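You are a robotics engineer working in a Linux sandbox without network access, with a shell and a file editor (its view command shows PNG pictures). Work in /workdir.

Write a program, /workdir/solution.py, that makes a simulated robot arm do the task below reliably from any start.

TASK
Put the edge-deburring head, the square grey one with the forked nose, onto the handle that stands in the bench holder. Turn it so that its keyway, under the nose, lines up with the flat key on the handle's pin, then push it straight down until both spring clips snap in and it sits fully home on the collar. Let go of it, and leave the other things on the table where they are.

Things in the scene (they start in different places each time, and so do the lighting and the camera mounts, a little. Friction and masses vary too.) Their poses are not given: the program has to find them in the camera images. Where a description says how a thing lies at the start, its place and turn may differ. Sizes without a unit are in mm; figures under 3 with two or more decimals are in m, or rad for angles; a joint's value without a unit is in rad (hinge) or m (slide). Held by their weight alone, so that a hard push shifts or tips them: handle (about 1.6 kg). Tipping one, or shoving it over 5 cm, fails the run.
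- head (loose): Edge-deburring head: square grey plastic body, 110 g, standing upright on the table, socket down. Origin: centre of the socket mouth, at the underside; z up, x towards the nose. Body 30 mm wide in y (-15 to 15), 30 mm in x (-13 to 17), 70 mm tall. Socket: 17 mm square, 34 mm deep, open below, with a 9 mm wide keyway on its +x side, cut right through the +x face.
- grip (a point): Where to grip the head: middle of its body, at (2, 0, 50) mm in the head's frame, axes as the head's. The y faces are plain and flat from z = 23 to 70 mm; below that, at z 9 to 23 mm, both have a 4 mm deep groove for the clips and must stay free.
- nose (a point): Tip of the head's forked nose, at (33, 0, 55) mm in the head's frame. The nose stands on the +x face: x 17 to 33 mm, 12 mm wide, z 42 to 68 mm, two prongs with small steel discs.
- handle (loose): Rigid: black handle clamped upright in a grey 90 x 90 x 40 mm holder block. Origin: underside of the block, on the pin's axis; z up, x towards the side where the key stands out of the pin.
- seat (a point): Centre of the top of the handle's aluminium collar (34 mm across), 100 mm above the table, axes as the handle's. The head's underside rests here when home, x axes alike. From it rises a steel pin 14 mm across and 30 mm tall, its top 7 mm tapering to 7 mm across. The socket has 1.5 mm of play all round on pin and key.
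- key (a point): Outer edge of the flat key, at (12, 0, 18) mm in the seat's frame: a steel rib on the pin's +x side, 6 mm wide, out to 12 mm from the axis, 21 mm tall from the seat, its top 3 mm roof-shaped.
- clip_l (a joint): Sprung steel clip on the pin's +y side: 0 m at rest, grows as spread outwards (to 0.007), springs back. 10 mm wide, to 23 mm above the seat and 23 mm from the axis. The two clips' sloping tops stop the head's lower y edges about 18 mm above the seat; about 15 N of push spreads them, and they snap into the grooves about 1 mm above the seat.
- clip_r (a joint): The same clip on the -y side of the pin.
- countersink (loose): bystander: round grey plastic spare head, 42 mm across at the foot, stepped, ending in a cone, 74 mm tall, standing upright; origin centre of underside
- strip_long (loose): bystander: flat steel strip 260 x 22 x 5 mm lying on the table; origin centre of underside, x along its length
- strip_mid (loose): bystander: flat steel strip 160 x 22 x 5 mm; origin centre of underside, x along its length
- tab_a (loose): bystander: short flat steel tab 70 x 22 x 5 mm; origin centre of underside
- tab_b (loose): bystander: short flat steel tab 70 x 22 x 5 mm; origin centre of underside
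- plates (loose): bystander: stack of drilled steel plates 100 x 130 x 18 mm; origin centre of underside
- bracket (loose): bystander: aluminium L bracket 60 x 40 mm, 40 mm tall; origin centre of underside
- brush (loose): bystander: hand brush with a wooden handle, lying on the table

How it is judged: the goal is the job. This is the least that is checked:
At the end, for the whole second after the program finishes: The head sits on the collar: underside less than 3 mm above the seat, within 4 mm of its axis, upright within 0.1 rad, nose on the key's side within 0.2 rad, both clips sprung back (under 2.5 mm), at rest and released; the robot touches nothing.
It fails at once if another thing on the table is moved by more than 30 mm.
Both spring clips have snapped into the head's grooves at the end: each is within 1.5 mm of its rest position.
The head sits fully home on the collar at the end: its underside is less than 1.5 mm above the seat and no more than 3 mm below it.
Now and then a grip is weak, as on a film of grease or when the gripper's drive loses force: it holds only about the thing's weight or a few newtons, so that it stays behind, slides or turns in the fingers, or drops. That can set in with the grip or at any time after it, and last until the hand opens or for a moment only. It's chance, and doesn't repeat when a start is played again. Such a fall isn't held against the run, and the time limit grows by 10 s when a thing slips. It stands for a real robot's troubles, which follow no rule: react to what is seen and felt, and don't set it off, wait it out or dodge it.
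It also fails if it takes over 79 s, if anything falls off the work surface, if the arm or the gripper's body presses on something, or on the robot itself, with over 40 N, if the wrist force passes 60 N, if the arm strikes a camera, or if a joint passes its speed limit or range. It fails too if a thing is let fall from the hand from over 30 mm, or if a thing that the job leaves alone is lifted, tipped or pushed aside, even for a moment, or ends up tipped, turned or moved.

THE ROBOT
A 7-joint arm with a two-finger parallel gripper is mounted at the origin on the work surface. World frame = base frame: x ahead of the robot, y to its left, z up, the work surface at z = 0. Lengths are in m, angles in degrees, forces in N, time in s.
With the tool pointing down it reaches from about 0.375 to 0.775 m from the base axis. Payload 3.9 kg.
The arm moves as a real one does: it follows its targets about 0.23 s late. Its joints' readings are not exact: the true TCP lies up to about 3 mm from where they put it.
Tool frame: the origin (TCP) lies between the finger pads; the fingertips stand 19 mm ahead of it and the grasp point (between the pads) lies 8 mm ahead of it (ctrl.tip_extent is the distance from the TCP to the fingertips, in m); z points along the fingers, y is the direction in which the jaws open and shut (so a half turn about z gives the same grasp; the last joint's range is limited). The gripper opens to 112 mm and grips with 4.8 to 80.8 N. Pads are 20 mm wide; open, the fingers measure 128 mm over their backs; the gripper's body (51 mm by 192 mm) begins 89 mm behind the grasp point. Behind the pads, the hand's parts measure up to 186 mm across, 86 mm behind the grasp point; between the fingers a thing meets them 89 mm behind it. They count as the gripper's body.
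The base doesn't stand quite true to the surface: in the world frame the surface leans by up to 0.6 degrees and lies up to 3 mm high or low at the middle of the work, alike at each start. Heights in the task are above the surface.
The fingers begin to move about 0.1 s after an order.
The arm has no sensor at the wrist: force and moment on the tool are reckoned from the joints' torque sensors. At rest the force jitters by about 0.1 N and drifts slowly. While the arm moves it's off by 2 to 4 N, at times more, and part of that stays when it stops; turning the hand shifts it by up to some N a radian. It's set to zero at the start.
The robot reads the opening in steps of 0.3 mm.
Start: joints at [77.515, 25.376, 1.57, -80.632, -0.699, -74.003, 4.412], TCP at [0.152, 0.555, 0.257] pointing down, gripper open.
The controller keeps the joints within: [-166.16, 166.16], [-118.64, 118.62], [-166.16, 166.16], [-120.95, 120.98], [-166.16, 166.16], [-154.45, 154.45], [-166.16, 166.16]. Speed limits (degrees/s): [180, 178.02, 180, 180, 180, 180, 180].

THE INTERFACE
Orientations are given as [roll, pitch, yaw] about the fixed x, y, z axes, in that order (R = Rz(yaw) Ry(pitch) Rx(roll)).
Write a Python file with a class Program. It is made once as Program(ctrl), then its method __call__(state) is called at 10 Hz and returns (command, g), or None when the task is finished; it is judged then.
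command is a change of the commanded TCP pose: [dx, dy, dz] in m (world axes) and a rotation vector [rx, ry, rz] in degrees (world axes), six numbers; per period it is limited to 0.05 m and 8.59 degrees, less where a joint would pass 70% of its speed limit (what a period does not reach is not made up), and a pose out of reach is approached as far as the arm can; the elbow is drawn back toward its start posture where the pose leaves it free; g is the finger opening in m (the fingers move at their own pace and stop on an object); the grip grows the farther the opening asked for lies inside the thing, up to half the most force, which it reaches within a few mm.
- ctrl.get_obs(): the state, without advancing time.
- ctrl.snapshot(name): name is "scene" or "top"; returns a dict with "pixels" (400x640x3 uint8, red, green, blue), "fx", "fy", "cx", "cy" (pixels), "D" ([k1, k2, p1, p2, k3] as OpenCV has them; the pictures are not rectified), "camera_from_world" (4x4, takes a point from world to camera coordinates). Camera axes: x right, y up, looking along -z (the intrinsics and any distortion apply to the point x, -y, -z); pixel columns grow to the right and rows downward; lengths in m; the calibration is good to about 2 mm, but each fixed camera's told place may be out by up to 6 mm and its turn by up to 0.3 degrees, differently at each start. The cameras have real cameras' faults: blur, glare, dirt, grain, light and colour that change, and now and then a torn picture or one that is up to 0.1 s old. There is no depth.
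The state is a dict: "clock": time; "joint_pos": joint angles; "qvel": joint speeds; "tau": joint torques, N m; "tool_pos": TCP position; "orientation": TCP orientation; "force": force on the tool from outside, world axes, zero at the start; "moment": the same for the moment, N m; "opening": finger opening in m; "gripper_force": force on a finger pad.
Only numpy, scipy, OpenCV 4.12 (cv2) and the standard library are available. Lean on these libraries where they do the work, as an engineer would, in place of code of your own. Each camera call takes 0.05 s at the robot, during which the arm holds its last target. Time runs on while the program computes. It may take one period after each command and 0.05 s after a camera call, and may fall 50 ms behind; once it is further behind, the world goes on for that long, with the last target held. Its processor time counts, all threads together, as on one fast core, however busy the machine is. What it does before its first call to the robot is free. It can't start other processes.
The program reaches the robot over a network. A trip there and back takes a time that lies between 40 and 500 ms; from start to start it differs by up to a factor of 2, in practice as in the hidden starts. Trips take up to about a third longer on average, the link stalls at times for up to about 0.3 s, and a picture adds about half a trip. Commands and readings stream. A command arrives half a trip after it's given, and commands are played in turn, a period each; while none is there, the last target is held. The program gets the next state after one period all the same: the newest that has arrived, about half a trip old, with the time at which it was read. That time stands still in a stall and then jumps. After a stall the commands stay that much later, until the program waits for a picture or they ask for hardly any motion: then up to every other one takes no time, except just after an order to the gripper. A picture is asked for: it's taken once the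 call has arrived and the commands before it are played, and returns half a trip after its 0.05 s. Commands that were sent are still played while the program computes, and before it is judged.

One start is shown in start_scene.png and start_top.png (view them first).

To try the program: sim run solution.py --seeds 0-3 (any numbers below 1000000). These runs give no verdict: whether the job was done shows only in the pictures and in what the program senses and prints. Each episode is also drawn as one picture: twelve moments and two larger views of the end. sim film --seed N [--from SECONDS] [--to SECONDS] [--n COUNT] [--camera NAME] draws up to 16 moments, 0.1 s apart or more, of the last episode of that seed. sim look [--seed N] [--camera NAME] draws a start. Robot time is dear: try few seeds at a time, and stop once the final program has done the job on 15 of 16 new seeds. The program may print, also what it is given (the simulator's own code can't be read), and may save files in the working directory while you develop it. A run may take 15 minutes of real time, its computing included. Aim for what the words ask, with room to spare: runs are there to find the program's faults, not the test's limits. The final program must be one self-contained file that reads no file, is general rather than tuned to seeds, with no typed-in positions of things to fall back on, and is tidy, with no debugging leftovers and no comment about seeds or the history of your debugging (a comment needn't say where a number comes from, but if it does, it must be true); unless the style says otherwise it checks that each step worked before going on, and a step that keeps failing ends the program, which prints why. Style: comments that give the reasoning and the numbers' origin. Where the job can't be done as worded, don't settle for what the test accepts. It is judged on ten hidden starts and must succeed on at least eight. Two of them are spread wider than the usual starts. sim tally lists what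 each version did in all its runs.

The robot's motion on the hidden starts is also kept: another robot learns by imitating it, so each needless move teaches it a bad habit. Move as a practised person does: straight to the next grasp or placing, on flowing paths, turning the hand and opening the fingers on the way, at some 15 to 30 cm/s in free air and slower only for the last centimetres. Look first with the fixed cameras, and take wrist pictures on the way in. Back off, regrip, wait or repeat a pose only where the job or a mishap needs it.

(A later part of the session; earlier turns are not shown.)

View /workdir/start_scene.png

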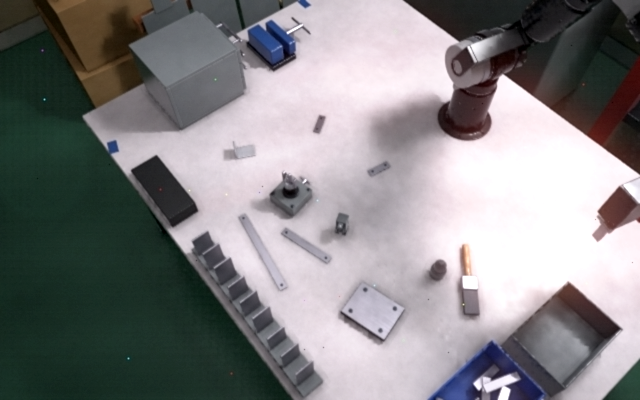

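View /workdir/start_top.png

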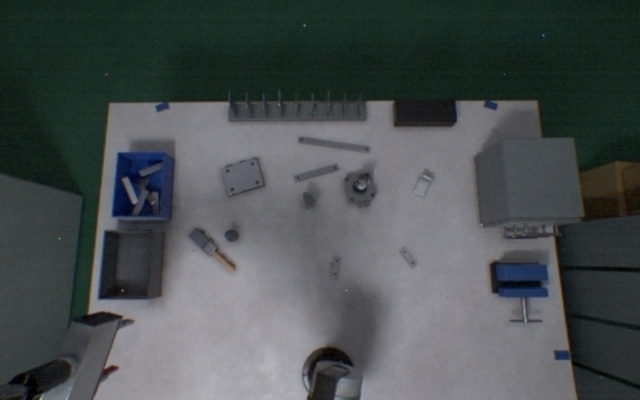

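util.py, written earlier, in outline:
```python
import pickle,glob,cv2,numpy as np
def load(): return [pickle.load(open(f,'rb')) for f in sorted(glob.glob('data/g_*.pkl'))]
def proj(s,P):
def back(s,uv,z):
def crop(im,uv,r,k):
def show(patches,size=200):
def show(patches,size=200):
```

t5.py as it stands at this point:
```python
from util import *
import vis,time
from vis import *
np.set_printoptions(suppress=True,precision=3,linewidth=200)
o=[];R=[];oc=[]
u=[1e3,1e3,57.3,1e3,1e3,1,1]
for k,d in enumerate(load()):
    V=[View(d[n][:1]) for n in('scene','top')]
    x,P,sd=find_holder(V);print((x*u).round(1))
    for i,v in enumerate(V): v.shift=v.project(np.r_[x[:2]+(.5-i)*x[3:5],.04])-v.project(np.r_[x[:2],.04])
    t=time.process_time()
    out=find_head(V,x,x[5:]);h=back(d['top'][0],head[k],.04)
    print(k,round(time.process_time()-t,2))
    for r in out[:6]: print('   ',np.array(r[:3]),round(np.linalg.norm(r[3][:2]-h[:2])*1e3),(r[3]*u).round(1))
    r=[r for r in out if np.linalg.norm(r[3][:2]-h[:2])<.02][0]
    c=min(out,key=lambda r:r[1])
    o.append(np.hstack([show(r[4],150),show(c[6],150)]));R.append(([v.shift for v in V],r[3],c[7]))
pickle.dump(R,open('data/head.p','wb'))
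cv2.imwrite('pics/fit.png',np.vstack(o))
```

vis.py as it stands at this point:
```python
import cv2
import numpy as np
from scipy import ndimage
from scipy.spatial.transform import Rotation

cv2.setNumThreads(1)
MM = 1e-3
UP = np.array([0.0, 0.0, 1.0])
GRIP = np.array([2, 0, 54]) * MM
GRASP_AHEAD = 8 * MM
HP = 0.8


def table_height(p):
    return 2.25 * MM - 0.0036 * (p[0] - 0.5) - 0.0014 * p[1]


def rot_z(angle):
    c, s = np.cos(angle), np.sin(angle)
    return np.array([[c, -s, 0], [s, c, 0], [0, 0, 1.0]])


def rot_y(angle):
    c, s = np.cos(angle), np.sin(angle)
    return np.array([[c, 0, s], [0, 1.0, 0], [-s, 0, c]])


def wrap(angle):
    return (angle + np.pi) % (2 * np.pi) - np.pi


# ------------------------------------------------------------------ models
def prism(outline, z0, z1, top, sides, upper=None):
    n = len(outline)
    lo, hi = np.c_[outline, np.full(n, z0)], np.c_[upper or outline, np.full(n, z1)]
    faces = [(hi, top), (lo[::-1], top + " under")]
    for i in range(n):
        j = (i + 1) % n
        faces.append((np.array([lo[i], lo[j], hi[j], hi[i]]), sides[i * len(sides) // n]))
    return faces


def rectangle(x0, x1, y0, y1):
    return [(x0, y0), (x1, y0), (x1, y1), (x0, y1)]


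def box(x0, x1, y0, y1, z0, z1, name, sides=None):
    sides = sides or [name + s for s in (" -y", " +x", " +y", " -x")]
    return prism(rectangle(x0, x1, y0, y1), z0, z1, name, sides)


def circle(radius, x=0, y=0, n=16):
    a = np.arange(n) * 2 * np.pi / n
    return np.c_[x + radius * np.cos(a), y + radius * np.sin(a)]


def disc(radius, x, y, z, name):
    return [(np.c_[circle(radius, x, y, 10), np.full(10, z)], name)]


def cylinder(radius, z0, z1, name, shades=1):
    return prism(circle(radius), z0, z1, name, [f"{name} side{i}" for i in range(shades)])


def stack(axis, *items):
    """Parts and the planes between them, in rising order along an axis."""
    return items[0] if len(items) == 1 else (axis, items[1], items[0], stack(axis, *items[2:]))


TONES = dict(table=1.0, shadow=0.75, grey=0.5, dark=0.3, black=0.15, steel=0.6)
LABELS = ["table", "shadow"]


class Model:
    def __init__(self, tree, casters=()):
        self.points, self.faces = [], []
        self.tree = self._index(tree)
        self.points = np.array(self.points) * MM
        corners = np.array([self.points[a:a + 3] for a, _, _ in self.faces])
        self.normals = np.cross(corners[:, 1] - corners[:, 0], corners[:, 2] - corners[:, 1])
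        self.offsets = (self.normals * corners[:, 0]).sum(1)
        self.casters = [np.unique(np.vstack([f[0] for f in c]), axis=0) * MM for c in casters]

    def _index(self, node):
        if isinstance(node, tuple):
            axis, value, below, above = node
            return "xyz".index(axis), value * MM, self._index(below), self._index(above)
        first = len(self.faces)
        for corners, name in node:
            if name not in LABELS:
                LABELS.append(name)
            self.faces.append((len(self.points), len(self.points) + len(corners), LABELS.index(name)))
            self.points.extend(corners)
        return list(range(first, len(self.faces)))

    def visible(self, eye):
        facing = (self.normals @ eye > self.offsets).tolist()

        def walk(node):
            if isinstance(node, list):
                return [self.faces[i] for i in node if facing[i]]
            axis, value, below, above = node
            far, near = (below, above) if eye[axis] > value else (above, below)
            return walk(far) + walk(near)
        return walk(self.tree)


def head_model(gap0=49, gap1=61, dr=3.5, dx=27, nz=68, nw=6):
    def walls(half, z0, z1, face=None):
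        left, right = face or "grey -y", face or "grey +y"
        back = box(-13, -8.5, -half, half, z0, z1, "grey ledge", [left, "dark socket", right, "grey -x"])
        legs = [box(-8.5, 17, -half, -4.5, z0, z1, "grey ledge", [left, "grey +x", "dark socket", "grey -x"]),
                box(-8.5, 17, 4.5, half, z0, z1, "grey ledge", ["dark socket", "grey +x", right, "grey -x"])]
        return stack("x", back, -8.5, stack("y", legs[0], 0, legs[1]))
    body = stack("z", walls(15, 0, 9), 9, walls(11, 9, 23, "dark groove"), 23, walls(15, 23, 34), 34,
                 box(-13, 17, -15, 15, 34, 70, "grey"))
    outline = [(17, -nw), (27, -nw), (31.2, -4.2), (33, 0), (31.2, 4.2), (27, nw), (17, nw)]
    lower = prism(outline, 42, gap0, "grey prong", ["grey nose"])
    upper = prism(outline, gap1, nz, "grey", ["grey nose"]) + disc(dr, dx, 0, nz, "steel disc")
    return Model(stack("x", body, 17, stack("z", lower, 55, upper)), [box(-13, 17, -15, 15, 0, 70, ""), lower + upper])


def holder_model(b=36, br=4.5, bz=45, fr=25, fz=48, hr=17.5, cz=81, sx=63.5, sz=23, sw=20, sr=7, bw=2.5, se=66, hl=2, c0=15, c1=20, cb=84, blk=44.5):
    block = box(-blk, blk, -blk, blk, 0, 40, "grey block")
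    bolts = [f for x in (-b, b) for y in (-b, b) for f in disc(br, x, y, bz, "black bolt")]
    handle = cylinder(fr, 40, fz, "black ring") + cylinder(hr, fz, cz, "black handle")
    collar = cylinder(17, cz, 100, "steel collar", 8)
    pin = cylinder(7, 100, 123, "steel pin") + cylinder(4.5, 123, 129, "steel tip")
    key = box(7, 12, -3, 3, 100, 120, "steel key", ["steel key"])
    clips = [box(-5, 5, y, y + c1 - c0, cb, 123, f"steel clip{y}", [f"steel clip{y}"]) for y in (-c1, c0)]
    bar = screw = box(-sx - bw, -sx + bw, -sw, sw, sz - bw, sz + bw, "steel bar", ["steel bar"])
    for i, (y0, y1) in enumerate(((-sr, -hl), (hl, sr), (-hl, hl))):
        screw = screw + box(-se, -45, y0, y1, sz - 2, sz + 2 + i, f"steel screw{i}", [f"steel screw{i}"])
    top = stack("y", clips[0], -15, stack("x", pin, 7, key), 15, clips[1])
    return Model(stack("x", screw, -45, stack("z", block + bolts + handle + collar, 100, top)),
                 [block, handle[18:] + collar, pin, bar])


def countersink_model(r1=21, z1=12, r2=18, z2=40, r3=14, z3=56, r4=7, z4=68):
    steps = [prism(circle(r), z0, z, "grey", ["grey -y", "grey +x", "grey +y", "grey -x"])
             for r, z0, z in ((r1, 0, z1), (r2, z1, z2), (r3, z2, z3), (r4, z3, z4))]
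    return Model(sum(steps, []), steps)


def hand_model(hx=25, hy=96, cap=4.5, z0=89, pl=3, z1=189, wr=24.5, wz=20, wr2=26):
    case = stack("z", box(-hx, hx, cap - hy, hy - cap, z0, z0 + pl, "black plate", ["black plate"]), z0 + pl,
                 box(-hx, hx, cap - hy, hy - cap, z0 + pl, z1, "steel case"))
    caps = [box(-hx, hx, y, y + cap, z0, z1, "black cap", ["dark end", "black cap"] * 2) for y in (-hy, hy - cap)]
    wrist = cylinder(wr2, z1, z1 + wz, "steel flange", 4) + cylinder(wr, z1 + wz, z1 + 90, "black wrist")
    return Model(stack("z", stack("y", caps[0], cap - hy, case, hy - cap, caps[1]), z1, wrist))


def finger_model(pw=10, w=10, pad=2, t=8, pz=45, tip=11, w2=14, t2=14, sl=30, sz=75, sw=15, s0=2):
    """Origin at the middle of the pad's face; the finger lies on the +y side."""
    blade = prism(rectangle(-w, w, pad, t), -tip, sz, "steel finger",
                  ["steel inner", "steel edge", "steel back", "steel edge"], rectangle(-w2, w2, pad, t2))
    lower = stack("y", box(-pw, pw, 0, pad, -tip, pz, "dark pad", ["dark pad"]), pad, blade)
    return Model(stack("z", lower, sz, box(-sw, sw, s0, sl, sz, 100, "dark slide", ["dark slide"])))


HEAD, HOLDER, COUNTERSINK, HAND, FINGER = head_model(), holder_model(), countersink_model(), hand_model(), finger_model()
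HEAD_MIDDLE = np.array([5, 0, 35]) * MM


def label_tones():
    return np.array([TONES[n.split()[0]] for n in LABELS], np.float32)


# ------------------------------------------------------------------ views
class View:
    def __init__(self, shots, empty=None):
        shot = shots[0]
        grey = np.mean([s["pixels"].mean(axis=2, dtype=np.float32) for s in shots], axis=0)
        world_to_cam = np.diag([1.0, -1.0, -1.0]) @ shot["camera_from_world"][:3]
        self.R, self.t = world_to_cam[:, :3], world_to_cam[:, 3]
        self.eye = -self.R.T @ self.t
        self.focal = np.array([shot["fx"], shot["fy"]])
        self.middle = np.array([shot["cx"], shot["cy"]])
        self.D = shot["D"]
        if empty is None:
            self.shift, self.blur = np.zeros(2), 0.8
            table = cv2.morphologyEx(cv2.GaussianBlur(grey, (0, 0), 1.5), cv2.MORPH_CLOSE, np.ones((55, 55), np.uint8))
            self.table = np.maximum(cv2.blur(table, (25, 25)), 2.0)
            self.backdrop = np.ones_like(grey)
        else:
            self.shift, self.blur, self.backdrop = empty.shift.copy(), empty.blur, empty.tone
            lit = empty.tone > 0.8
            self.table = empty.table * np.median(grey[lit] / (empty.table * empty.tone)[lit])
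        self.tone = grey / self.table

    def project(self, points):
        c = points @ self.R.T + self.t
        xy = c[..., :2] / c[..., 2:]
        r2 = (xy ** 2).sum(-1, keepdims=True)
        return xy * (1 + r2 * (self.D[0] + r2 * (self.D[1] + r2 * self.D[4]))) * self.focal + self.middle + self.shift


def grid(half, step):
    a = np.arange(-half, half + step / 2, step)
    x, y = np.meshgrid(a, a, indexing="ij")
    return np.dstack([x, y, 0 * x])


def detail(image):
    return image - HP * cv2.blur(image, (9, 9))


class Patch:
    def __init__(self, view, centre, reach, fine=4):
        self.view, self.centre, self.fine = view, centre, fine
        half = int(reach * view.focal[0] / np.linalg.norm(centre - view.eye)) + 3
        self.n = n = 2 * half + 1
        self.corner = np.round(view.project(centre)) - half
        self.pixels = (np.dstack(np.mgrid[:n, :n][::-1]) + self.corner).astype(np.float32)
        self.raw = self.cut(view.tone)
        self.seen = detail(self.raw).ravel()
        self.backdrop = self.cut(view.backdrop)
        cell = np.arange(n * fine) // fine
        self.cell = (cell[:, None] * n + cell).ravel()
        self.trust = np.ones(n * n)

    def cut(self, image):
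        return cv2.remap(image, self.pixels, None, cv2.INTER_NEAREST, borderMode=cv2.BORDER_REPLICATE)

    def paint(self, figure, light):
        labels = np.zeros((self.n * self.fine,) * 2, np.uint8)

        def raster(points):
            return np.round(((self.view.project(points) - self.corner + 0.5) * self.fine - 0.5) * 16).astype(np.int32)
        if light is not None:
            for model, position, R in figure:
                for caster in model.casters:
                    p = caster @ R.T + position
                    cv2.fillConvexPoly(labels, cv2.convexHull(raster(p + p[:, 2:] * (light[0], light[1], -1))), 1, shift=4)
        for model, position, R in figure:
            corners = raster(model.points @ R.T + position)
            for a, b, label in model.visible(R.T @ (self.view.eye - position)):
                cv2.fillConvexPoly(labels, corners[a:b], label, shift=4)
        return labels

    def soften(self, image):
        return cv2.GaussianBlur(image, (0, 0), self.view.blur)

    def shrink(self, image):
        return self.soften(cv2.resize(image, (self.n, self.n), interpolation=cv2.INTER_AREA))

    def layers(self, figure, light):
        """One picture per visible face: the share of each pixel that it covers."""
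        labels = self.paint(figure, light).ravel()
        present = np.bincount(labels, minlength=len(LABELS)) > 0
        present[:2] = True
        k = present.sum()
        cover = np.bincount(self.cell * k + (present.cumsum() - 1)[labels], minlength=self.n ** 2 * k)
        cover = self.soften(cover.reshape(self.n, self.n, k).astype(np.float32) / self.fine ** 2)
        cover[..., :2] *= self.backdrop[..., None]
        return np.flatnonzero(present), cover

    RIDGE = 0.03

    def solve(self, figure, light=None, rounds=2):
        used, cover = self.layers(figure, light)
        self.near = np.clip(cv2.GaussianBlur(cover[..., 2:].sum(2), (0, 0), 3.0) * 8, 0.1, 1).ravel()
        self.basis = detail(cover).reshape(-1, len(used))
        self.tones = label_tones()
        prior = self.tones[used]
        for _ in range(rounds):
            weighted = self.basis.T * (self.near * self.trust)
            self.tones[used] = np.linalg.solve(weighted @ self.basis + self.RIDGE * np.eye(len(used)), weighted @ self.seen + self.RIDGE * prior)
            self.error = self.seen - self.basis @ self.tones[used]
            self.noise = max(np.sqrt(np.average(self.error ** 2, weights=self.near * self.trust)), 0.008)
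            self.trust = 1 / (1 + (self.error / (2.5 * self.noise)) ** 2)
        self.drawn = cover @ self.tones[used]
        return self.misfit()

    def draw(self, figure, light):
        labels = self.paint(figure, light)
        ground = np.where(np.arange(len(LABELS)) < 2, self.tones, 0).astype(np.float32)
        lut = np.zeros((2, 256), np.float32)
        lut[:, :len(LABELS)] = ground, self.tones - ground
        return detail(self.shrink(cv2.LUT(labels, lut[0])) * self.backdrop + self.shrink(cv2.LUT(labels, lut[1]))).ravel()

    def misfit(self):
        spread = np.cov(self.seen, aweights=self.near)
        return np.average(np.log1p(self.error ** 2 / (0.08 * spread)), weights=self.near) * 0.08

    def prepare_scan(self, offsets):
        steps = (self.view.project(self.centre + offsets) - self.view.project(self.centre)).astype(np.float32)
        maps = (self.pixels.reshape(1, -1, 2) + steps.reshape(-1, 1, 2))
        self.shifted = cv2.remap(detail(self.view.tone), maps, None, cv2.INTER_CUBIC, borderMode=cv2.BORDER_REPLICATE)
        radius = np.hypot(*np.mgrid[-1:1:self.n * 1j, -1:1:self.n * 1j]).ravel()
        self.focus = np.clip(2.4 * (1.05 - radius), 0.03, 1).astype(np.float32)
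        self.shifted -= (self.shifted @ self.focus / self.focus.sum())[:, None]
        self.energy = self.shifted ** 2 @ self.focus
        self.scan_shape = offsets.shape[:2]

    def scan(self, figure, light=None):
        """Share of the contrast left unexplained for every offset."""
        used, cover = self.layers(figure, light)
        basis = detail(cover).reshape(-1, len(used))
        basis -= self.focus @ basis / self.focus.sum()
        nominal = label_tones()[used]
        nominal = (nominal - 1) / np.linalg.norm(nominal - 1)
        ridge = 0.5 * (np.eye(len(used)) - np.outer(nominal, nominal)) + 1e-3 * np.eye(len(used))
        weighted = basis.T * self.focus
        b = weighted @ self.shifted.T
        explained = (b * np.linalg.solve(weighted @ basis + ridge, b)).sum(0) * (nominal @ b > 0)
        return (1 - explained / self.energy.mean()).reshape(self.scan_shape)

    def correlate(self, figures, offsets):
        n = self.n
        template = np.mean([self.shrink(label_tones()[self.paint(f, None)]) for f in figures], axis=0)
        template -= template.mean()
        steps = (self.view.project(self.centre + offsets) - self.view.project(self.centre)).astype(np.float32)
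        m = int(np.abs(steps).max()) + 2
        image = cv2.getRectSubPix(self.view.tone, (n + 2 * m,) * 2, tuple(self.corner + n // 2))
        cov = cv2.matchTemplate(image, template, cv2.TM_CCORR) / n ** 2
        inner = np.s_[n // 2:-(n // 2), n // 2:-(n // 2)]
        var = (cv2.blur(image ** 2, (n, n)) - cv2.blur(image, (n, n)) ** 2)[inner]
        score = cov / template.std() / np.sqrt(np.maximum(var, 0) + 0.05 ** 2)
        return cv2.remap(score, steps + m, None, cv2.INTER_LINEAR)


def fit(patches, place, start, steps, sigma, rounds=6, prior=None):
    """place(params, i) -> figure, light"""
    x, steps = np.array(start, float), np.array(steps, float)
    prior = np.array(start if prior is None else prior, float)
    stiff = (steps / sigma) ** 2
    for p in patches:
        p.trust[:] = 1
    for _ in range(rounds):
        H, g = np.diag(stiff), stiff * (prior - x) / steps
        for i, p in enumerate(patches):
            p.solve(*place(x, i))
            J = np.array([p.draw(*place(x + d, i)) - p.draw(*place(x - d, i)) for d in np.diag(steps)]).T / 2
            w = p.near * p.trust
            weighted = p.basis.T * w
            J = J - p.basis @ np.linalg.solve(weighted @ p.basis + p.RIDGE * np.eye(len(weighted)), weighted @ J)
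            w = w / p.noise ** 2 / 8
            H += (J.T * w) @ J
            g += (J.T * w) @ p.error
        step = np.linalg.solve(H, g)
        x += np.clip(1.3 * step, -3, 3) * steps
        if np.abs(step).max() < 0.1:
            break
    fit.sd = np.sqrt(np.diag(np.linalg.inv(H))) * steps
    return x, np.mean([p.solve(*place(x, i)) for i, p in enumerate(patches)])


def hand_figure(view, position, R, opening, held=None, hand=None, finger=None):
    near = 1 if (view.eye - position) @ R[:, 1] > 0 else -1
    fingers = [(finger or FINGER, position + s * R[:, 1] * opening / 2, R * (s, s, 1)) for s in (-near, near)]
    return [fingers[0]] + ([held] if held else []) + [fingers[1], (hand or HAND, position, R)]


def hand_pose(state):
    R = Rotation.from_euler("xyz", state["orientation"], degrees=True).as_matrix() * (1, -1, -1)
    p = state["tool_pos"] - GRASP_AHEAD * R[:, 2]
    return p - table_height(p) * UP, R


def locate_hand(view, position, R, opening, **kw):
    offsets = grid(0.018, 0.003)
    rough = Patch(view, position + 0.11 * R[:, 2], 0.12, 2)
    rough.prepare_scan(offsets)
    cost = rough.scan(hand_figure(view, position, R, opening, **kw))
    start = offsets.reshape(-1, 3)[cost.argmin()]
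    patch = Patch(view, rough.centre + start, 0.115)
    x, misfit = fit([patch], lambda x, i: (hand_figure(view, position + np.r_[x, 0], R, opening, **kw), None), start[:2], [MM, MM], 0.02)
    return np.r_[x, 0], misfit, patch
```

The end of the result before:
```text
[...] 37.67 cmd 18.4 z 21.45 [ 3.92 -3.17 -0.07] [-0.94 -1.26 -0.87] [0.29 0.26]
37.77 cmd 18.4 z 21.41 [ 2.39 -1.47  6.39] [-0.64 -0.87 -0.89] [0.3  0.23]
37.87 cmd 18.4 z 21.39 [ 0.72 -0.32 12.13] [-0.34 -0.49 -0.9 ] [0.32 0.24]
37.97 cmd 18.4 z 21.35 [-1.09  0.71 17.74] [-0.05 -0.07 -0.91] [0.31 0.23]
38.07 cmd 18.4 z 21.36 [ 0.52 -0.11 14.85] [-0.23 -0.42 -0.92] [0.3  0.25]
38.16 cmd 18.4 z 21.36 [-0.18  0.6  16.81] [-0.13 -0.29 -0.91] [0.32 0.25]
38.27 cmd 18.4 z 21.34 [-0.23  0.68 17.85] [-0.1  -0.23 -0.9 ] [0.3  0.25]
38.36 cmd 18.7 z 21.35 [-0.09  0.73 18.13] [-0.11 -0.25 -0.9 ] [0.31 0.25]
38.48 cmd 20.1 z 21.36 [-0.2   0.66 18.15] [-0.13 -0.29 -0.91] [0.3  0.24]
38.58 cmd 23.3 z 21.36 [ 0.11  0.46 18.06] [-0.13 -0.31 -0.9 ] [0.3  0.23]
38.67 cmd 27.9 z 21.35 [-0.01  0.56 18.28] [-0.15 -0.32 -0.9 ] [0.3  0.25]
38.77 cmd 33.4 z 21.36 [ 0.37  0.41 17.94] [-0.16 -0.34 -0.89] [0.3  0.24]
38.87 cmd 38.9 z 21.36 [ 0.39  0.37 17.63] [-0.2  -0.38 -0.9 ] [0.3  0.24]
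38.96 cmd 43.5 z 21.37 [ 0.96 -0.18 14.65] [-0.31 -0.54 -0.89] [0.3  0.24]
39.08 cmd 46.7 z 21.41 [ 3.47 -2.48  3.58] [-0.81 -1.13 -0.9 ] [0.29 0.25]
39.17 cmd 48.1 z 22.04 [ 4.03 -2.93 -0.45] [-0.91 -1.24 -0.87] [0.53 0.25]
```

```bash
cd /workdir; sed -i 's/^def hand_model.*/def hand_model(hx=25, hy=96, cap=4.5, z0=98, pl=3, z1=198, wr=24.5, wz=20, wr2=26):/; s/^def finger_model.*/def finger_model(pw=10.5, w=10, pad=3, t=7.5, pz=42, tip=11, w2=16.5, t2=12, sl=36, sz=77, sw=17.5, s0=3):/' vis.py
cat >> vis.py <<'E'


def candidates(views, model, middle, reach, count, slack):
    tile, step = 0.15, 0.003
    offsets = grid(tile / 2, step)[:-1, :-1]
    xs, ys = np.arange(0.3, 0.8, tile), np.arange(-0.45, 0.5, tile)

    def correlate(view, p):
        figures = [[(model, p, rot_z(a))] for a in np.arange(4) * 0.4 * np.pi]
        return Patch(view, p + middle * UP, reach, 2).correlate(figures, offsets)
    score = 0
    for view in views:
        s = np.block([[correlate(view, np.array([x, y, 0])) for y in ys] for x in xs])
        score = score + ndimage.maximum_filter(s, 2 * round(slack / step) + 1) + 0.1 * s
    peaks = np.argwhere(score == ndimage.maximum_filter(score, 15))
    peaks = peaks[np.argsort(-score[tuple(peaks.T)])]
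    return [np.array([xs[0] - tile / 2 + i * step, ys[0] - tile / 2 + j * step, 0]) for i, j in peaks[:count]]


def scan_turns(views, model, spot, middle, reach, light, turns, half, slack):
    """Local minima over the turn, best first: cost, yaw, the spot that each view favours."""
    step = 0.002
    offsets = grid(half, step)
    patches = [Patch(v, spot + middle * UP, reach, 2) for v in views]
    for p in patches:
        p.prepare_scan(offsets)
    found = []
    for yaw in np.arange(turns) * 2 * np.pi / turns:
        maps = [p.scan([(model, spot, rot_z(yaw))], light) for p in patches]
        total = sum(ndimage.minimum_filter(m, 2 * round(slack / step) + 1) for m in maps)
        at = np.unravel_index(total.argmin(), total.shape)
        near = np.abs(offsets - offsets[at]).max(2) <= slack + step / 2
        found.append((total[at], yaw, [spot + offsets[near][m[near].argmin()] for m in maps]))
    dips = [f for i, f in enumerate(found) if f[0] <= min(found[i - 1][0], found[(i + 1) % turns][0])]
    return sorted(dips, key=lambda f: f[0])


class Sighting:
    def __init__(self, patches, model, yaw, spots, light, light_sigma, slack, rounds=6):
        def place(x, i):
            return [(model, np.r_[x[:2] + (0.5 - i) * x[3:5], 0], rot_z(x[2]))], x[5:]
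        start = np.r_[np.mean(spots, axis=0)[:2], yaw, (spots[0] - spots[1])[:2], light]
        x, self.misfit = fit(patches, place, start, [MM, MM, 0.04, 2 * MM, 2 * MM, 0.04, 0.04],
                             [0.02, 0.02, 1, slack, slack, light_sigma, light_sigma], rounds, start * (1, 1, 1, 0, 0, 1, 1))
        self.spots = [place(x, i)[0][0][1] for i in range(2)]
        self.position, self.yaw, self.light = np.r_[x[:2], 0], wrap(x[2]), x[5:]
        self.patches = patches; self.model=model

    def __repr__(self):
        return f"{self.position[:2]*1e3} yaw {np.degrees(self.yaw):.1f} d {(self.spots[0]-self.spots[1])[:2]*1e3} l {self.light} m {self.misfit:.4f}"


def find_holder(views):
    spot = candidates(views, HOLDER, 0.045, 0.092, 1, 0.006)[0]
    _, yaw, spots = scan_turns(views, HOLDER, spot, 0.045, 0.1, None, 36, 0.02, 0.012)[0]
    patches = [Patch(v, p + 0.045 * UP, 0.1) for v, p in zip(views, spots)]
    rough = [Patch(v, p + 0.045 * UP, 0.11, 2) for v, p in zip(views, spots)]

    def misfit(patches, yaw, light):
        for p in patches:
            p.trust[:] = 1
        return sum(p.solve([(HOLDER, s, rot_z(yaw))], light, 1) for p, s in zip(patches, spots))
    light = min(np.vstack([circle(0.4, n=8), circle(0.8, n=16)]), key=lambda l: misfit(rough, yaw, l))
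    seen = Sighting(patches, HOLDER, yaw, spots, light, 0.5, 0.03, 4)
    spots = seen.spots
    q = [misfit(patches, seen.yaw + k * np.pi / 2, seen.light) for k in range(4)]
    yaw = seen.yaw + np.argmin(q) * np.pi / 2
    for view, patch, spot in zip(views, patches, spots):
        def with_blur(blur):
            view.blur = blur
            return patch.solve([(HOLDER, spot, rot_z(yaw))], seen.light)
        view.blur = min((0.5, 0.65, 0.8, 1.0, 1.2), key=with_blur)
    seen = Sighting(patches, HOLDER, yaw, spots, seen.light, 0.5, 0.03, 4)
    seen.q = np.sort(q)[1] / np.min(q)
    for view, spot in zip(views, seen.spots):
        view.shift = view.shift + view.project(spot + 0.04 * UP) - view.project(seen.position + 0.04 * UP)
    return seen


def find_head(views, holder, log=False):
    trials = []
    for spot in candidates(views, HEAD, 0.035, 0.046, 7, 0.003):
        if np.linalg.norm(spot - holder.position) > 0.055:
            light = holder.light + (spot - holder.position)[:2] / 2.0
            dips = scan_turns(views, HEAD, spot, 0.035, 0.05, light, 24, 0.012, 0.002)
            trials.append((dips[0][0], dips, light))
    trials.sort(key=lambda t: t[0])
    heads = []
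    for cost, dips, light in trials[:3]:
        patches = [Patch(v, p + 0.035 * UP, 0.054) for v, p in zip(views, dips[0][2])]
        fits = [Sighting(patches, HEAD, yaw, spots, light, 0.1, 0.003, 5) for _, yaw, spots in dips[:3]]
        head = min(fits, key=lambda s: s.misfit)
        spare = Sighting(patches, COUNTERSINK, 0, head.spots, light, 0.1, 0.003, 5)
        head.spare = spare
        if log: print('    ', round(cost,3), np.array([d[0] for d in dips[:3]]), head, [(round(np.degrees(s.yaw)),round(s.misfit,4)) for s in fits], round(spare.misfit,4))
        heads.append(head)
    return min(heads, key=lambda s: s.misfit**2 / s.spare.misfit), heads
E
cat > t5.py <<'E'
from util import *
import vis,time,sys
from vis import *
vis.HP=float(sys.argv[1])
o=[];R=[]
for k,d in enumerate(load()):
    t=time.process_time()
    V=[View(d[n][:1]) for n in('scene','top')]
    H=find_holder(V);t1=time.process_time()
    print(k,H,round(H.q,2),[v.blur for v in V],round(t1-t,2))
    h,hs=find_head(V,H,True)
    print('  ->',h,round(np.linalg.norm(h.position[:2]-back(d['top'][0],head[k],.04)[:2])*1e3),round(time.process_time()-t1,2))
    c=min(hs,key=lambda s:s.spare.misfit/s.misfit).spare
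    R.append((V,H,h,c))
pickle.dump(R,open('data/head.p','wb'))
E
export OPENBLAS_NUM_THREADS=1; python3 t5.py 0.8; python3 t5.py 0.5 | grep -v '^    '
```

```text
0 [ 483.96 -200.89] yaw 9.1 d [-12.69  -0.4 ] l [ 0.32 -0.84] m 0.0621 1.1 [1.0, 1.0] 1.17
     0.402 [0.4  0.72 0.74] [589.27 198.84] yaw -80.2 d [-0.99  0.35] l [ 0.41 -0.63] m 0.0484 [(-80, np.float64(0.0484)), (103, np.float64(0.062)), (13, np.float64(0.0644))] 0.0738
     0.617 [0.62 0.66 0.7 ] [519.15 103.79] yaw 140.6 d [1.64 3.82] l [ 0.3  -0.64] m 0.0639 [(-39, np.float64(0.0643)), (141, np.float64(0.0639)), (-123, np.float64(0.0687))] 0.0532
     1.247 [1.25 1.28 1.38] [374.77 -29.22] yaw 4.8 d [-0.93  1.45] l [ 0.27 -0.75] m 0.0732 [(5, np.float64(0.0732)), (157, np.float64(0.0738)), (-172, np.float64(0.083))] 0.0861
  -> [589.27 198.84] yaw -80.2 d [-0.99  0.35] l [ 0.41 -0.63] m 0.0484 9 1.31
1 [505.58 -67.27] yaw 11.6 d [-5.64 10.33] l [-0.24 -0.86] m 0.0578 1.15 [1.0, 1.2] 1.47
     0.308 [0.31 0.8  0.94] [468.08 372.82] yaw 92.0 d [-0.65 -3.34] l [-0.23 -0.59] m 0.0524 [(92, np.float64(0.0524)), (-91, np.float64(0.0668)), (179, np.float64(0.0762))] 0.0889
     0.467 [0.47 0.49 0.58] [478.01  90.  ] yaw 64.5 d [4.38 3.68] l [-0.2  -0.68] m 0.0568 [(64, np.float64(0.0568)), (-100, np.float64(0.0605)), (-32, np.float64(0.0643))] 0.0488
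     1.134 [1.13 1.18 1.27] [684.89  20.74] yaw -105.2 d [-1.58 -1.01] l [-0.31 -0.76] m 0.0793 [(-105, np.float64(0.0793)), (85, np.float64(0.0876)), (162, np.float64(0.0881))] 0.1015
  -> [468.08 372.82] yaw 92.0 d [-0.65 -3.34] l [-0.23 -0.59] m 0.0524 3 0.99
2 [ 562.11 -264.23] yaw 30.7 d [2.96 4.78] l [-0.61 -0.84] m 0.0515 1.11 [0.8, 1.0] 1.07
     0.483 [0.48 0.89 0.96] [526.31 326.01] yaw 142.1 d [-1.66  0.04] l [-0.61 -0.47] m 0.0497 [(142, np.float64(0.0497)), (-163, np.float64(0.0746)), (5, np.float64(0.0817))] 0.0839
     0.569 [0.57 0.58 0.61] [451.94  91.11] yaw 71.8 d [3.38 3.06] l [-0.62 -0.57] m 0.0689 [(-115, np.float64(0.0698)), (72, np.float64(0.0689)), (-167, np.float64(0.07))] 0.0519
     0.938 [0.94 1.08 1.08] [414.72 -94.76] yaw 27.4 d [4.17 6.56] l [-0.75 -0.67] m 0.0655 [(27, np.float64(0.0655)), (-98, np.float64(0.0767)), (176, np.float64(0.0791))] 0.076
  -> [526.31 326.01] yaw 142.1 d [-1.66  0.04] l [-0.61 -0.47] m 0.0497 4 1.49
3 [609.38 -86.5 ] yaw 11.9 d [2.67 1.61] l [0.77 0.01] m 0.0539 1.17 [1.0, 1.0] 1.9
     0.526 [0.53 0.55 0.7 ] [511.99 120.75] yaw 20.5 d [6.73 5.2 ] l [0.73 0.12] m 0.0575 [(20, np.float64(0.0575)), (-161, np.float64(0.0615)), (60, np.float64(0.0692))] 0.0483
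     0.67 [0.67 1.03 1.07] [590.25 156.4 ] yaw 105.1 d [-3.79 -0.38] l [0.91 0.25] m 0.0623 [(105, np.float64(0.0623)), (-164, np.float64(0.0951)), (-127, np.float64(0.1003))] 0.1105
     0.888 [0.89 0.95 1.  ] [ 650.9  -348.14] yaw -172.9 d [-6.63 -4.1 ] l [ 0.74 -0.19] m 0.0835 [(-173, np.float64(0.0835)), (108, np.float64(0.086)), (11, np.float64(0.0836))] 0.1021
  -> [590.25 156.4 ] yaw 105.1 d [-3.79 -0.38] l [0.91 0.25] m 0.0623 10 1.11
4 [483.28 -35.31] yaw 43.8 d [10.15 -3.71] l [ 0.62 -0.13] m 0.0671 1.05 [1.2, 1.0] 1.04
     0.717 [0.72 0.76 0.77] [465.6  107.56] yaw -29.0 d [9.52 4.53] l [ 0.51 -0.26] m 0.0722 [(-29, np.float64(0.0722)), (119, np.float64(0.0771)), (-165, np.float64(0.0735))] 0.0552
     0.745 [0.74 1.04 1.08] [580.66 283.73] yaw 81.7 d [-0.39 -1.2 ] l [ 0.69 -0.27] m 0.0603 [(82, np.float64(0.0603)), (-99, np.float64(0.0756)), (-9, np.float64(0.0872))] 0.0931
     0.999 [1.   1.09 1.17] [342.52 -31.72] yaw 38.9 d [7.69 5.22] l [ 0.55 -0.13] m 0.0690 [(39, np.float64(0.069)), (-143, np.float64(0.0739)), (-84, np.float64(0.0808))] 0.0674
  -> [580.66 283.73] yaw 81.7 d [-0.39 -1.2 ] l [ 0.69 -0.27] m 0.0603 10 1.12
5 [634.64 -67.96] yaw 23.0 d [9.03 3.32] l [ 0.82 -0.11] m 0.0740 1.12 [1.0, 1.2] 1.17
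     0.359 [0.36 0.48 0.51] [528.18 -20.84] yaw 33.5 d [-0.31 -0.53] l [ 0.84 -0.08] m 0.0499 [(34, np.float64(0.0499)), (-147, np.float64(0.0555)), (-56, np.float64(0.0543))] 0.0762
     0.747 [0.75 0.76 0.79] [521.75 254.47] yaw 12.0 d [8.87 7.71] l [0.74 0.  ] m 0.0794 [(12, np.float64(0.0794)), (-168, np.float64(0.0801)), (-79, np.float64(0.0844))] 0.0759
     1.007 [1.01 1.03 1.07] [ 651.67 -315.95] yaw -29.9 d [-2.03 -6.7 ] l [ 0.8  -0.26] m 0.0953 [(132, np.float64(0.0956)), (163, np.float64(0.0971)), (-30, np.float64(0.0953))] 0.1062
  -> [528.18 -20.84] yaw 33.5 d [-0.31 -0.53] l [ 0.84 -0.08] m 0.0499 8 1.78
6 [525.99 -74.72] yaw 18.9 d [ 2.18 -4.71] l [ 0.2  -0.78] m 0.0633 1.15 [1.0, 1.2] 2.09
     0.28 [0.28 0.71 0.86] [537.24  47.11] yaw 120.5 d [-0.66 -0.11] l [ 0.23 -0.74] m 0.0456 [(120, np.float64(0.0456)), (-61, np.float64(0.0624)), (-150, np.float64(0.0701))] 0.081
     0.79 [0.79 0.82 0.85] [480.54 339.13] yaw -59.9 d [0.82 9.31] l [ 0.18 -0.54] m 0.0690 [(-60, np.float64(0.069)), (124, np.float64(0.0762)), (-11, np.float64(0.076))] 0.0567
     1.009 [1.01 1.05 1.06] [ 428.77 -342.44] yaw -90.8 d [ 1.51 -5.75] l [ 0.15 -0.91] m 0.0714 [(179, np.float64(0.0759)), (2, np.float64(0.0717)), (-91, np.float64(0.0714))] 0.0748
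  -> [537.24  47.11] yaw 120.5 d [-0.66 -0.11] l [ 0.23 -0.74] m 0.0456 3 2.02
7 [ 589.05 -225.68] yaw 17.3 d [-4.54  5.12] l [-0.81 -0.4 ] m 0.0511 1.03 [0.8, 1.0] 1.94
     0.417 [0.42 0.88 0.9 ] [520.77 363.68] yaw -50.0 d [2.26 1.48] l [-0.86 -0.02] m 0.0500 [(-50, np.float64(0.05)), (-142, np.float64(0.0675)), (126, np.float64(0.0686))] 0.0843
     0.468 [0.47 0.54 0.65] [450.91  95.82] yaw 0.1 d [6.22 5.57] l [-0.81 -0.2 ] m 0.0559 [(177, np.float64(0.0562)), (0, np.float64(0.0559)), (-88, np.float64(0.0607))] 0.052
     0.936 [0.94 0.99 1.07] [ 438.43 -269.34] yaw -159.0 d [1.75 1.45] l [-0.86 -0.34] m 0.0650 [(26, np.float64(0.069)), (-159, np.float64(0.065)), (-64, np.float64(0.0692))] 0.07
  -> [520.77 363.68] yaw -50.0 d [2.26 1.48] l [-0.86 -0.02] m 0.0500 9 2.01
8 [555.48 -64.39] yaw 38.4 d [5.94 0.47] l [0.58 0.52] m 0.0632 1.08 [1.0, 1.2] 1.91
     0.46 [0.46 0.88 0.89] [477.88  73.13] yaw -24.0 d [-1.14 -1.11] l [0.52 0.7 ] m 0.0469 [(-24, np.float64(0.0469)), (-120, np.float64(0.0609)), (-163, np.float64(0.0698))] 0.0775
     0.639 [0.64 0.65 0.66] [454.93 237.08] yaw 51.4 d [8.43 7.44] l [0.37 0.71] m 0.0617 [(-129, np.float64(0.0619)), (14, np.float64(0.0664)), (51, np.float64(0.0617))] 0.0471
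     1.131 [1.13 1.22 1.32] [337.   344.94] yaw 63.6 d [1.81 8.43] l [0.45 0.79] m 0.0735 [(-117, np.float64(0.0757)), (64, np.float64(0.0735)), (-32, np.float64(0.0825))] 0.0819
  -> [477.88  73.13] yaw -24.0 d [-1.14 -1.11] l [0.52 0.7 ] m 0.0469 16 1.96
9 [ 662.91 -141.75] yaw 37.1 d [-6.3   5.77] l [ 0.31 -0.82] m 0.0592 1.1 [1.0, 1.0] 1.91
     0.411 [0.41 0.6  0.63] [553.61  80.14] yaw -129.8 d [-1.13 -1.18] l [ 0.28 -0.69] m 0.0446 [(-130, np.float64(0.0446)), (139, np.float64(0.0556)), (-40, np.float64(0.0577))] 0.0732
     0.758 [0.76 0.78 0.84] [472.53 278.61] yaw 134.1 d [0.4  6.19] l [ 0.18 -0.54] m 0.0637 [(-54, np.float64(0.064)), (134, np.float64(0.0637)), (11, np.float64(0.0694))] 0.0503
     1.11 [1.11 1.13 1.17] [ 398.53 -253.55] yaw -176.4 d [ 3.81 -6.  ] l [ 0.17 -0.89] m 0.0667 [(-153, np.float64(0.0757)), (-176, np.float64(0.0667)), (-86, np.float64(0.0691))] 0.0815
  -> [553.61  80.14] yaw -129.8 d [-1.13 -1.18] l [ 0.28 -0.69] m 0.0446 12 1.86
10 [671.32 -77.43] yaw 13.8 d [4.73 7.7 ] l [ 0.63 -0.56] m 0.0596 1.18 [1.0, 1.2] 1.61
     0.396 [0.4  0.79 0.84] [529.94 216.07] yaw -114.7 d [-0.28 -0.08] l [ 0.54 -0.35] m 0.0478 [(-115, np.float64(0.0478)), (151, np.float64(0.0654)), (-26, np.float64(0.0663))] 0.0853
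     0.702 [0.7  0.73 0.73] [460.59  98.03] yaw 148.1 d [2.98 2.08] l [ 0.37 -0.5 ] m 0.0719 [(-31, np.float64(0.0761)), (119, np.float64(0.0726)), (148, np.float64(0.0719))] 0.0659
     1.107 [1.11 1.18 1.21] [ 627.39 -386.89] yaw 57.8 d [-5.67  4.79] l [ 0.62 -0.75] m 0.0886 [(161, np.float64(0.0983)), (58, np.float64(0.0886)), (97, np.float64(0.0957))] 0.0994
  -> [529.94 216.07] yaw -114.7 d [-0.28 -0.08] l [ 0.54 -0.35] m 0.0478 11 1.29
11 [ 404.27 -278.78] yaw 10.2 d [ 3.53 -3.23] l [0.49 0.1 ] m 0.0567 1.18 [1.0, 1.0] 1.02
     0.406 [0.41 0.67 0.88] [571.34 108.5 ] yaw 31.9 d [-0.41 -1.44] l [0.56 0.31] m 0.0425 [(32, np.float64(0.0425)), (-148, np.float64(0.0537)), (-56, np.float64(0.0564))] 0.0765
     0.544 [0.54 0.55 0.55] [499.27 279.62] yaw 14.5 d [8.1  7.34] l [0.43 0.36] m 0.0523 [(53, np.float64(0.0526)), (-128, np.float64(0.0547)), (15, np.float64(0.0523))] 0.044
     1.122 [1.12 1.14 1.17] [ 674.59 -360.33] yaw 177.8 d [-4.37 -1.81] l [ 0.5  -0.13] m 0.0864 [(58, np.float64(0.0906)), (178, np.float64(0.0864)), (-85, np.float64(0.0924))] 0.1048
  -> [571.34 108.5 ] yaw 31.9 d [-0.41 -1.44] l [0.56 0.31] m 0.0425 6 1.26
0 [ 484.05 -200.88] yaw 9.0 d [-12.8   -0.64] l [ 0.32 -0.85] m 0.0529 1.12 [1.0, 1.2] 1.65
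  -> [589.39 199.07] yaw -80.3 d [-0.62  0.77] l [ 0.41 -0.63] m 0.0389 9 1.84
1 [505.65 -67.18] yaw 11.8 d [-5.49 10.61] l [-0.24 -0.88] m 0.0432 1.15 [1.0, 1.2] 1.72
  -> [468.09 372.97] yaw 92.0 d [-0.52 -3.59] l [-0.23 -0.6 ] m 0.0402 3 1.52
2 [ 561.98 -263.86] yaw 30.7 d [3.52 4.88] l [-0.62 -0.87] m 0.0393 1.09 [1.0, 1.2] 1.53
  -> [526.57 326.23] yaw 142.2 d [-2.05  0.18] l [-0.6  -0.47] m 0.0393 4 1.35
3 [609.48 -86.46] yaw 11.9 d [2.54 1.6 ] l [0.77 0.02] m 0.0449 1.19 [1.0, 1.0] 1.22
  -> [590.11 156.31] yaw 105.3 d [-3.56  0.01] l [0.94 0.26] m 0.0534 10 1.5
4 [483.21 -35.17] yaw -136.2 d [10.39 -3.6 ] l [ 0.21 -0.61] m 0.0524 1.0 [1.2, 1.0] 1.24
  -> [580.82 284.13] yaw 82.4 d [ 0.1  -1.26] l [ 0.55 -0.33] m 0.0519 10 1.31
5 [634.71 -67.63] yaw 22.8 d [9.24 3.72] l [ 0.83 -0.14] m 0.0624 1.15 [1.2, 1.2] 1.36
  -> [527.15 -20.3 ] yaw 33.4 d [ 1.3  -1.37] l [ 0.88 -0.09] m 0.0387 9 1.28
6 [526.1  -74.28] yaw 19.2 d [ 2.75 -4.81] l [ 0.21 -0.79] m 0.0503 1.15 [1.0, 1.2] 1.24
  -> [537.3   47.39] yaw 120.5 d [-1.04 -0.09] l [ 0.23 -0.77] m 0.0352 4 1.41
7 [ 589.35 -225.4 ] yaw -162.7 d [-3.78  5.84] l [-0.89 -0.4 ] m 0.0390 1.0 [1.0, 1.2] 1.4
  -> [521.21 363.75] yaw -50.8 d [2.11 1.29] l [-0.86 -0.02] m 0.0378 9 1.14
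8 [555.73 -64.42] yaw 38.5 d [5.92 0.08] l [0.56 0.52] m 0.0490 1.1 [1.2, 1.2] 1.18
  -> [477.77  73.07] yaw -24.3 d [-1.15 -0.59] l [0.53 0.7 ] m 0.0363 16 1.11
9 [ 663.   -141.46] yaw 37.3 d [-5.9   5.85] l [ 0.33 -0.86] m 0.0466 1.1 [1.2, 1.2] 1.3
  -> [553.67  80.42] yaw -129.6 d [-1.08 -1.01] l [ 0.28 -0.71] m 0.0362 12 1.4
10 [671.51 -77.33] yaw 14.0 d [4.74 8.22] l [ 0.64 -0.55] m 0.0470 1.21 [1.2, 1.2] 1.55
  -> [529.93 216.3 ] yaw -115.4 d [ 0.11 -0.32] l [ 0.55 -0.37] m 0.0380 11 1.02
11 [ 404.31 -278.62] yaw 10.2 d [ 3.72 -2.96] l [0.52 0.11] m 0.0428 1.19 [1.0, 1.2] 0.98
  -> [571.26 108.55] yaw 31.8 d [ 0.02 -1.26] l [0.59 0.33] m 0.0368 6 1.28
```

```bash
cd /workdir; python3 - <<'E'
s=open('vis.py').read()
s=s.replace('''        spread = np.cov(self.seen, aweights=self.near)
        return np.average(np.log1p(self.error ** 2 / (0.08 * spread)), weights=self.near) * 0.08''','''        return np.average(np.log1p(self.error ** 2 / (CC * self.spread)), weights=self.focus) * CC''')
r='''        radius = np.hypot(*np.mgrid[-1:1:self.n * 1j, -1:1:self.n * 1j]).ravel()
        self.focus = np.clip(2.4 * (1.05 - radius), 0.03, 1).astype(np.float32)
'''
s=s.replace(r,'').replace("        self.trust = np.ones(n * n)\n","        self.trust = np.ones(n * n)\n"+r+"        self.spread = np.cov(self.seen, aweights=self.focus) + 1e-5\n")
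s=s.replace("HP = 0.8","HP = 0.8\nCC = 0.15")
a=s.index("    for view, patch, spot in zip(views, patches, spots):");b=s.index("    seen = Sighting(patches, HOLDER, yaw, spots, seen.light")
s=s[:a]+s[b:]
open('vis.py','w').write(s)
E
export OPENBLAS_NUM_THREADS=1; python3 t5.py 0.8 | grep -v '^    '
cat > t12.py <<'E'
from util import *
import vis,sys,inspect
from vis import *
R=pickle.load(open('data/head.p','rb'))
def quarters(M):
    out=[]
    for V,H,h,c in R:
        yaw=(H.yaw+.3)%(np.pi/2)-.3
        q=[]
        for k in range(4):
            t=[]
            for p in PP[id(H)]: p.trust[:]=1; t.append(p.solve([(M,H.position,rot_z(yaw+k*np.pi/2))],H.light))
            q.append(t)
        out.append(q)
    return np.array(out)
PP={id(H):[Patch(v,H.position+.045*UP,.1) for v in V] for V,H,h,c in R}
if sys.argv[1]=='q':
    q=quarters(HOLDER)
    for r in q: print(((r[1:]/r[0]-1)*100).T.ravel())
else:
    f=dict(head=head_model,cs=countersink_model,hold=holder_model)[sys.argv[1]]
    par={k:p.default for k,p in inspect.signature(f).parameters.items()}
    S=[dict(head=h,cs=c,hold=H)[sys.argv[1]] for V,H,h,c in R]
    if sys.argv[1]=='hold':
        for s in S: s.patches=PP[id(s)];s.spots=[s.position]*2;s.yaw=(s.yaw+.3)%(np.pi/2)-.3
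    def cost():
        M=f(**par);c=0
        for s in S:
            for p,sp in zip(s.patches,s.spots): p.trust[:]=1;c+=p.solve([(M,sp,rot_z(s.yaw))],s.light)
        return c/24
    for it in range(4):
        M=f(**par);S=[Sighting(s.patches,M,s.yaw,s.spots,s.light,.1,.002) for s in S]
        c=cost();print(c)
        for k in par:
            if k in('sr','blk'): continue
            for s in (1,-1):
                s*=2 if k[0]=='z' else .5
                while True:
                    par[k]+=s;c2=cost()
                    if c2<c-1e-6 and par[k]>.6: c=c2
                    else: par[k]-=s;break
    print(c,par)
E
for a in q head cs hold; do python3 t12.py $a > /tmp/$a.txt & done; wait; cat /tmp/{q,head,cs,hold}.txt
```

```text
0 [ 483.94 -200.86] yaw 9.1 d [-12.63  -0.52] l [ 0.32 -0.84] m 0.0910 1.12 [0.8, 0.8] 1.87
  -> [589.27 198.88] yaw -80.4 d [-1.01  0.57] l [ 0.39 -0.62] m 0.0606 9 1.77
1 [505.54 -67.39] yaw 11.6 d [-5.74 10.19] l [-0.22 -0.85] m 0.0858 1.17 [0.8, 0.8] 1.86
  -> [468.1  372.95] yaw 91.9 d [-0.42 -3.36] l [-0.23 -0.61] m 0.0703 3 1.83
2 [ 562.09 -264.26] yaw 30.7 d [2.99 4.8 ] l [-0.62 -0.83] m 0.0726 1.13 [0.8, 0.8] 1.89
  -> [526.38 326.17] yaw 142.5 d [-1.69 -0.07] l [-0.61 -0.47] m 0.0660 4 1.89
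3 [609.28 -86.47] yaw 11.8 d [2.78 1.51] l [0.76 0.01] m 0.0802 1.19 [0.8, 0.8] 1.94
  -> [590.42 156.44] yaw 105.9 d [-3.79 -0.08] l [0.9  0.25] m 0.0954 10 1.1
4 [483.25 -35.34] yaw 43.8 d [10.22 -3.58] l [ 0.58 -0.12] m 0.0926 1.05 [0.8, 0.8] 1.91
  -> [580.79 283.7 ] yaw 82.2 d [-0.53 -1.08] l [ 0.65 -0.15] m 0.0941 10 1.8
5 [634.54 -68.03] yaw 23.0 d [9.15 3.4 ] l [ 0.81 -0.11] m 0.1123 1.14 [0.8, 0.8] 1.66
  -> [527.9  -20.76] yaw 33.1 d [ 0.17 -0.59] l [ 0.84 -0.08] m 0.0625 9 1.87
6 [525.95 -74.85] yaw 19.0 d [ 2.02 -4.54] l [ 0.19 -0.77] m 0.0934 1.15 [0.8, 0.8] 1.99
  -> [537.28  47.16] yaw 120.2 d [-0.61 -0.36] l [ 0.23 -0.73] m 0.0543 3 1.83
7 [ 588.95 -225.74] yaw 17.3 d [-4.62  5.09] l [-0.81 -0.4 ] m 0.0753 1.05 [0.8, 0.8] 1.9
  -> [520.72 363.67] yaw -49.7 d [2.48 1.47] l [-0.86 -0.02] m 0.0668 9 1.56
8 [555.49 -64.44] yaw 38.4 d [5.79 0.68] l [0.58 0.53] m 0.0851 1.1 [0.8, 0.8] 1.69
  -> [478.05  73.32] yaw -24.6 d [-0.98 -1.29] l [0.52 0.69] m 0.0599 16 1.91
9 [ 662.96 -141.85] yaw 37.2 d [-6.41  5.88] l [ 0.31 -0.82] m 0.0806 1.12 [0.8, 0.8] 1.92
  -> [553.45  80.16] yaw -129.8 d [-0.88 -1.61] l [ 0.28 -0.69] m 0.0536 12 1.82
10 [671.21 -77.52] yaw 13.7 d [4.77 7.71] l [ 0.63 -0.55] m 0.0861 1.21 [0.8, 0.8] 1.83
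  -> [529.85 216.12] yaw -114.5 d [-0.22 -0.17] l [ 0.54 -0.36] m 0.0590 11 1.83
11 [ 404.15 -278.86] yaw 10.3 d [ 3.43 -3.41] l [0.5 0.1] m 0.0764 1.2 [0.8, 0.8] 1.85
  -> [571.23 108.34] yaw 32.0 d [ 0.09 -0.88] l [0.54 0.3 ] m 0.0483 6 1.88
[17.6  14.29 20.31  8.73  7.46  7.43]
[37.7  23.61 37.97  8.27  7.26  1.55]
[28.25 19.66 36.23 14.12  1.7  10.39]
[33.98  8.34 37.23 20.7  15.45 22.8 ]
[12.14  9.83  1.4  10.47  5.28  3.47]
[19.04 11.84 17.76 17.4  14.11 18.05]
[27.5  21.18 29.64  6.59  5.1   2.83]
[20.38  6.36 27.05 18.68  2.92 18.38]
[ 6.07  1.1  10.44 16.   11.79 19.44]
[27.79 16.64 23.86  4.29  5.65  2.31]
[19.27 14.17 20.41 20.33 19.19 18.44]
[31.1   9.89 32.76 22.17 13.08 27.63]
0.06554107479049741
0.06530860804276109
0.0652515296810791
0.06492680943349234
0.06491597129054784 {'gap0': 51.0, 'gap1': 60.5, 'dr': 2.5, 'dx': 26.5, 'nz': 71.0, 'nw': 6.0}
0.07757580362795842
0.07340399325841333
0.07282502251465137
0.07269943515488801
0.07257554248261243 {'r1': 21.0, 'z1': 28, 'r2': 18.5, 'z2': 38, 'r3': 15.5, 'z3': 56, 'r4': 10.5, 'z4': 58}
0.08772775133085836
0.08621650476146246
0.08583037757401919
0.0853604259911615
0.08513003792459772 {'b': 36.0, 'br': 5.0, 'bz': 44.0, 'fr': 25.0, 'fz': 47.5, 'hr': 18.5, 'cz': 80.0, 'sx': 61.0, 'sz': 23.5, 'sw': 21.0, 'sr': 7, 'bw': 6.0, 'se': 65.0, 'hl': 2.0, 'c0': 14.5, 'c1': 21.5, 'cb': 85.5, 'blk': 44.5}
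```

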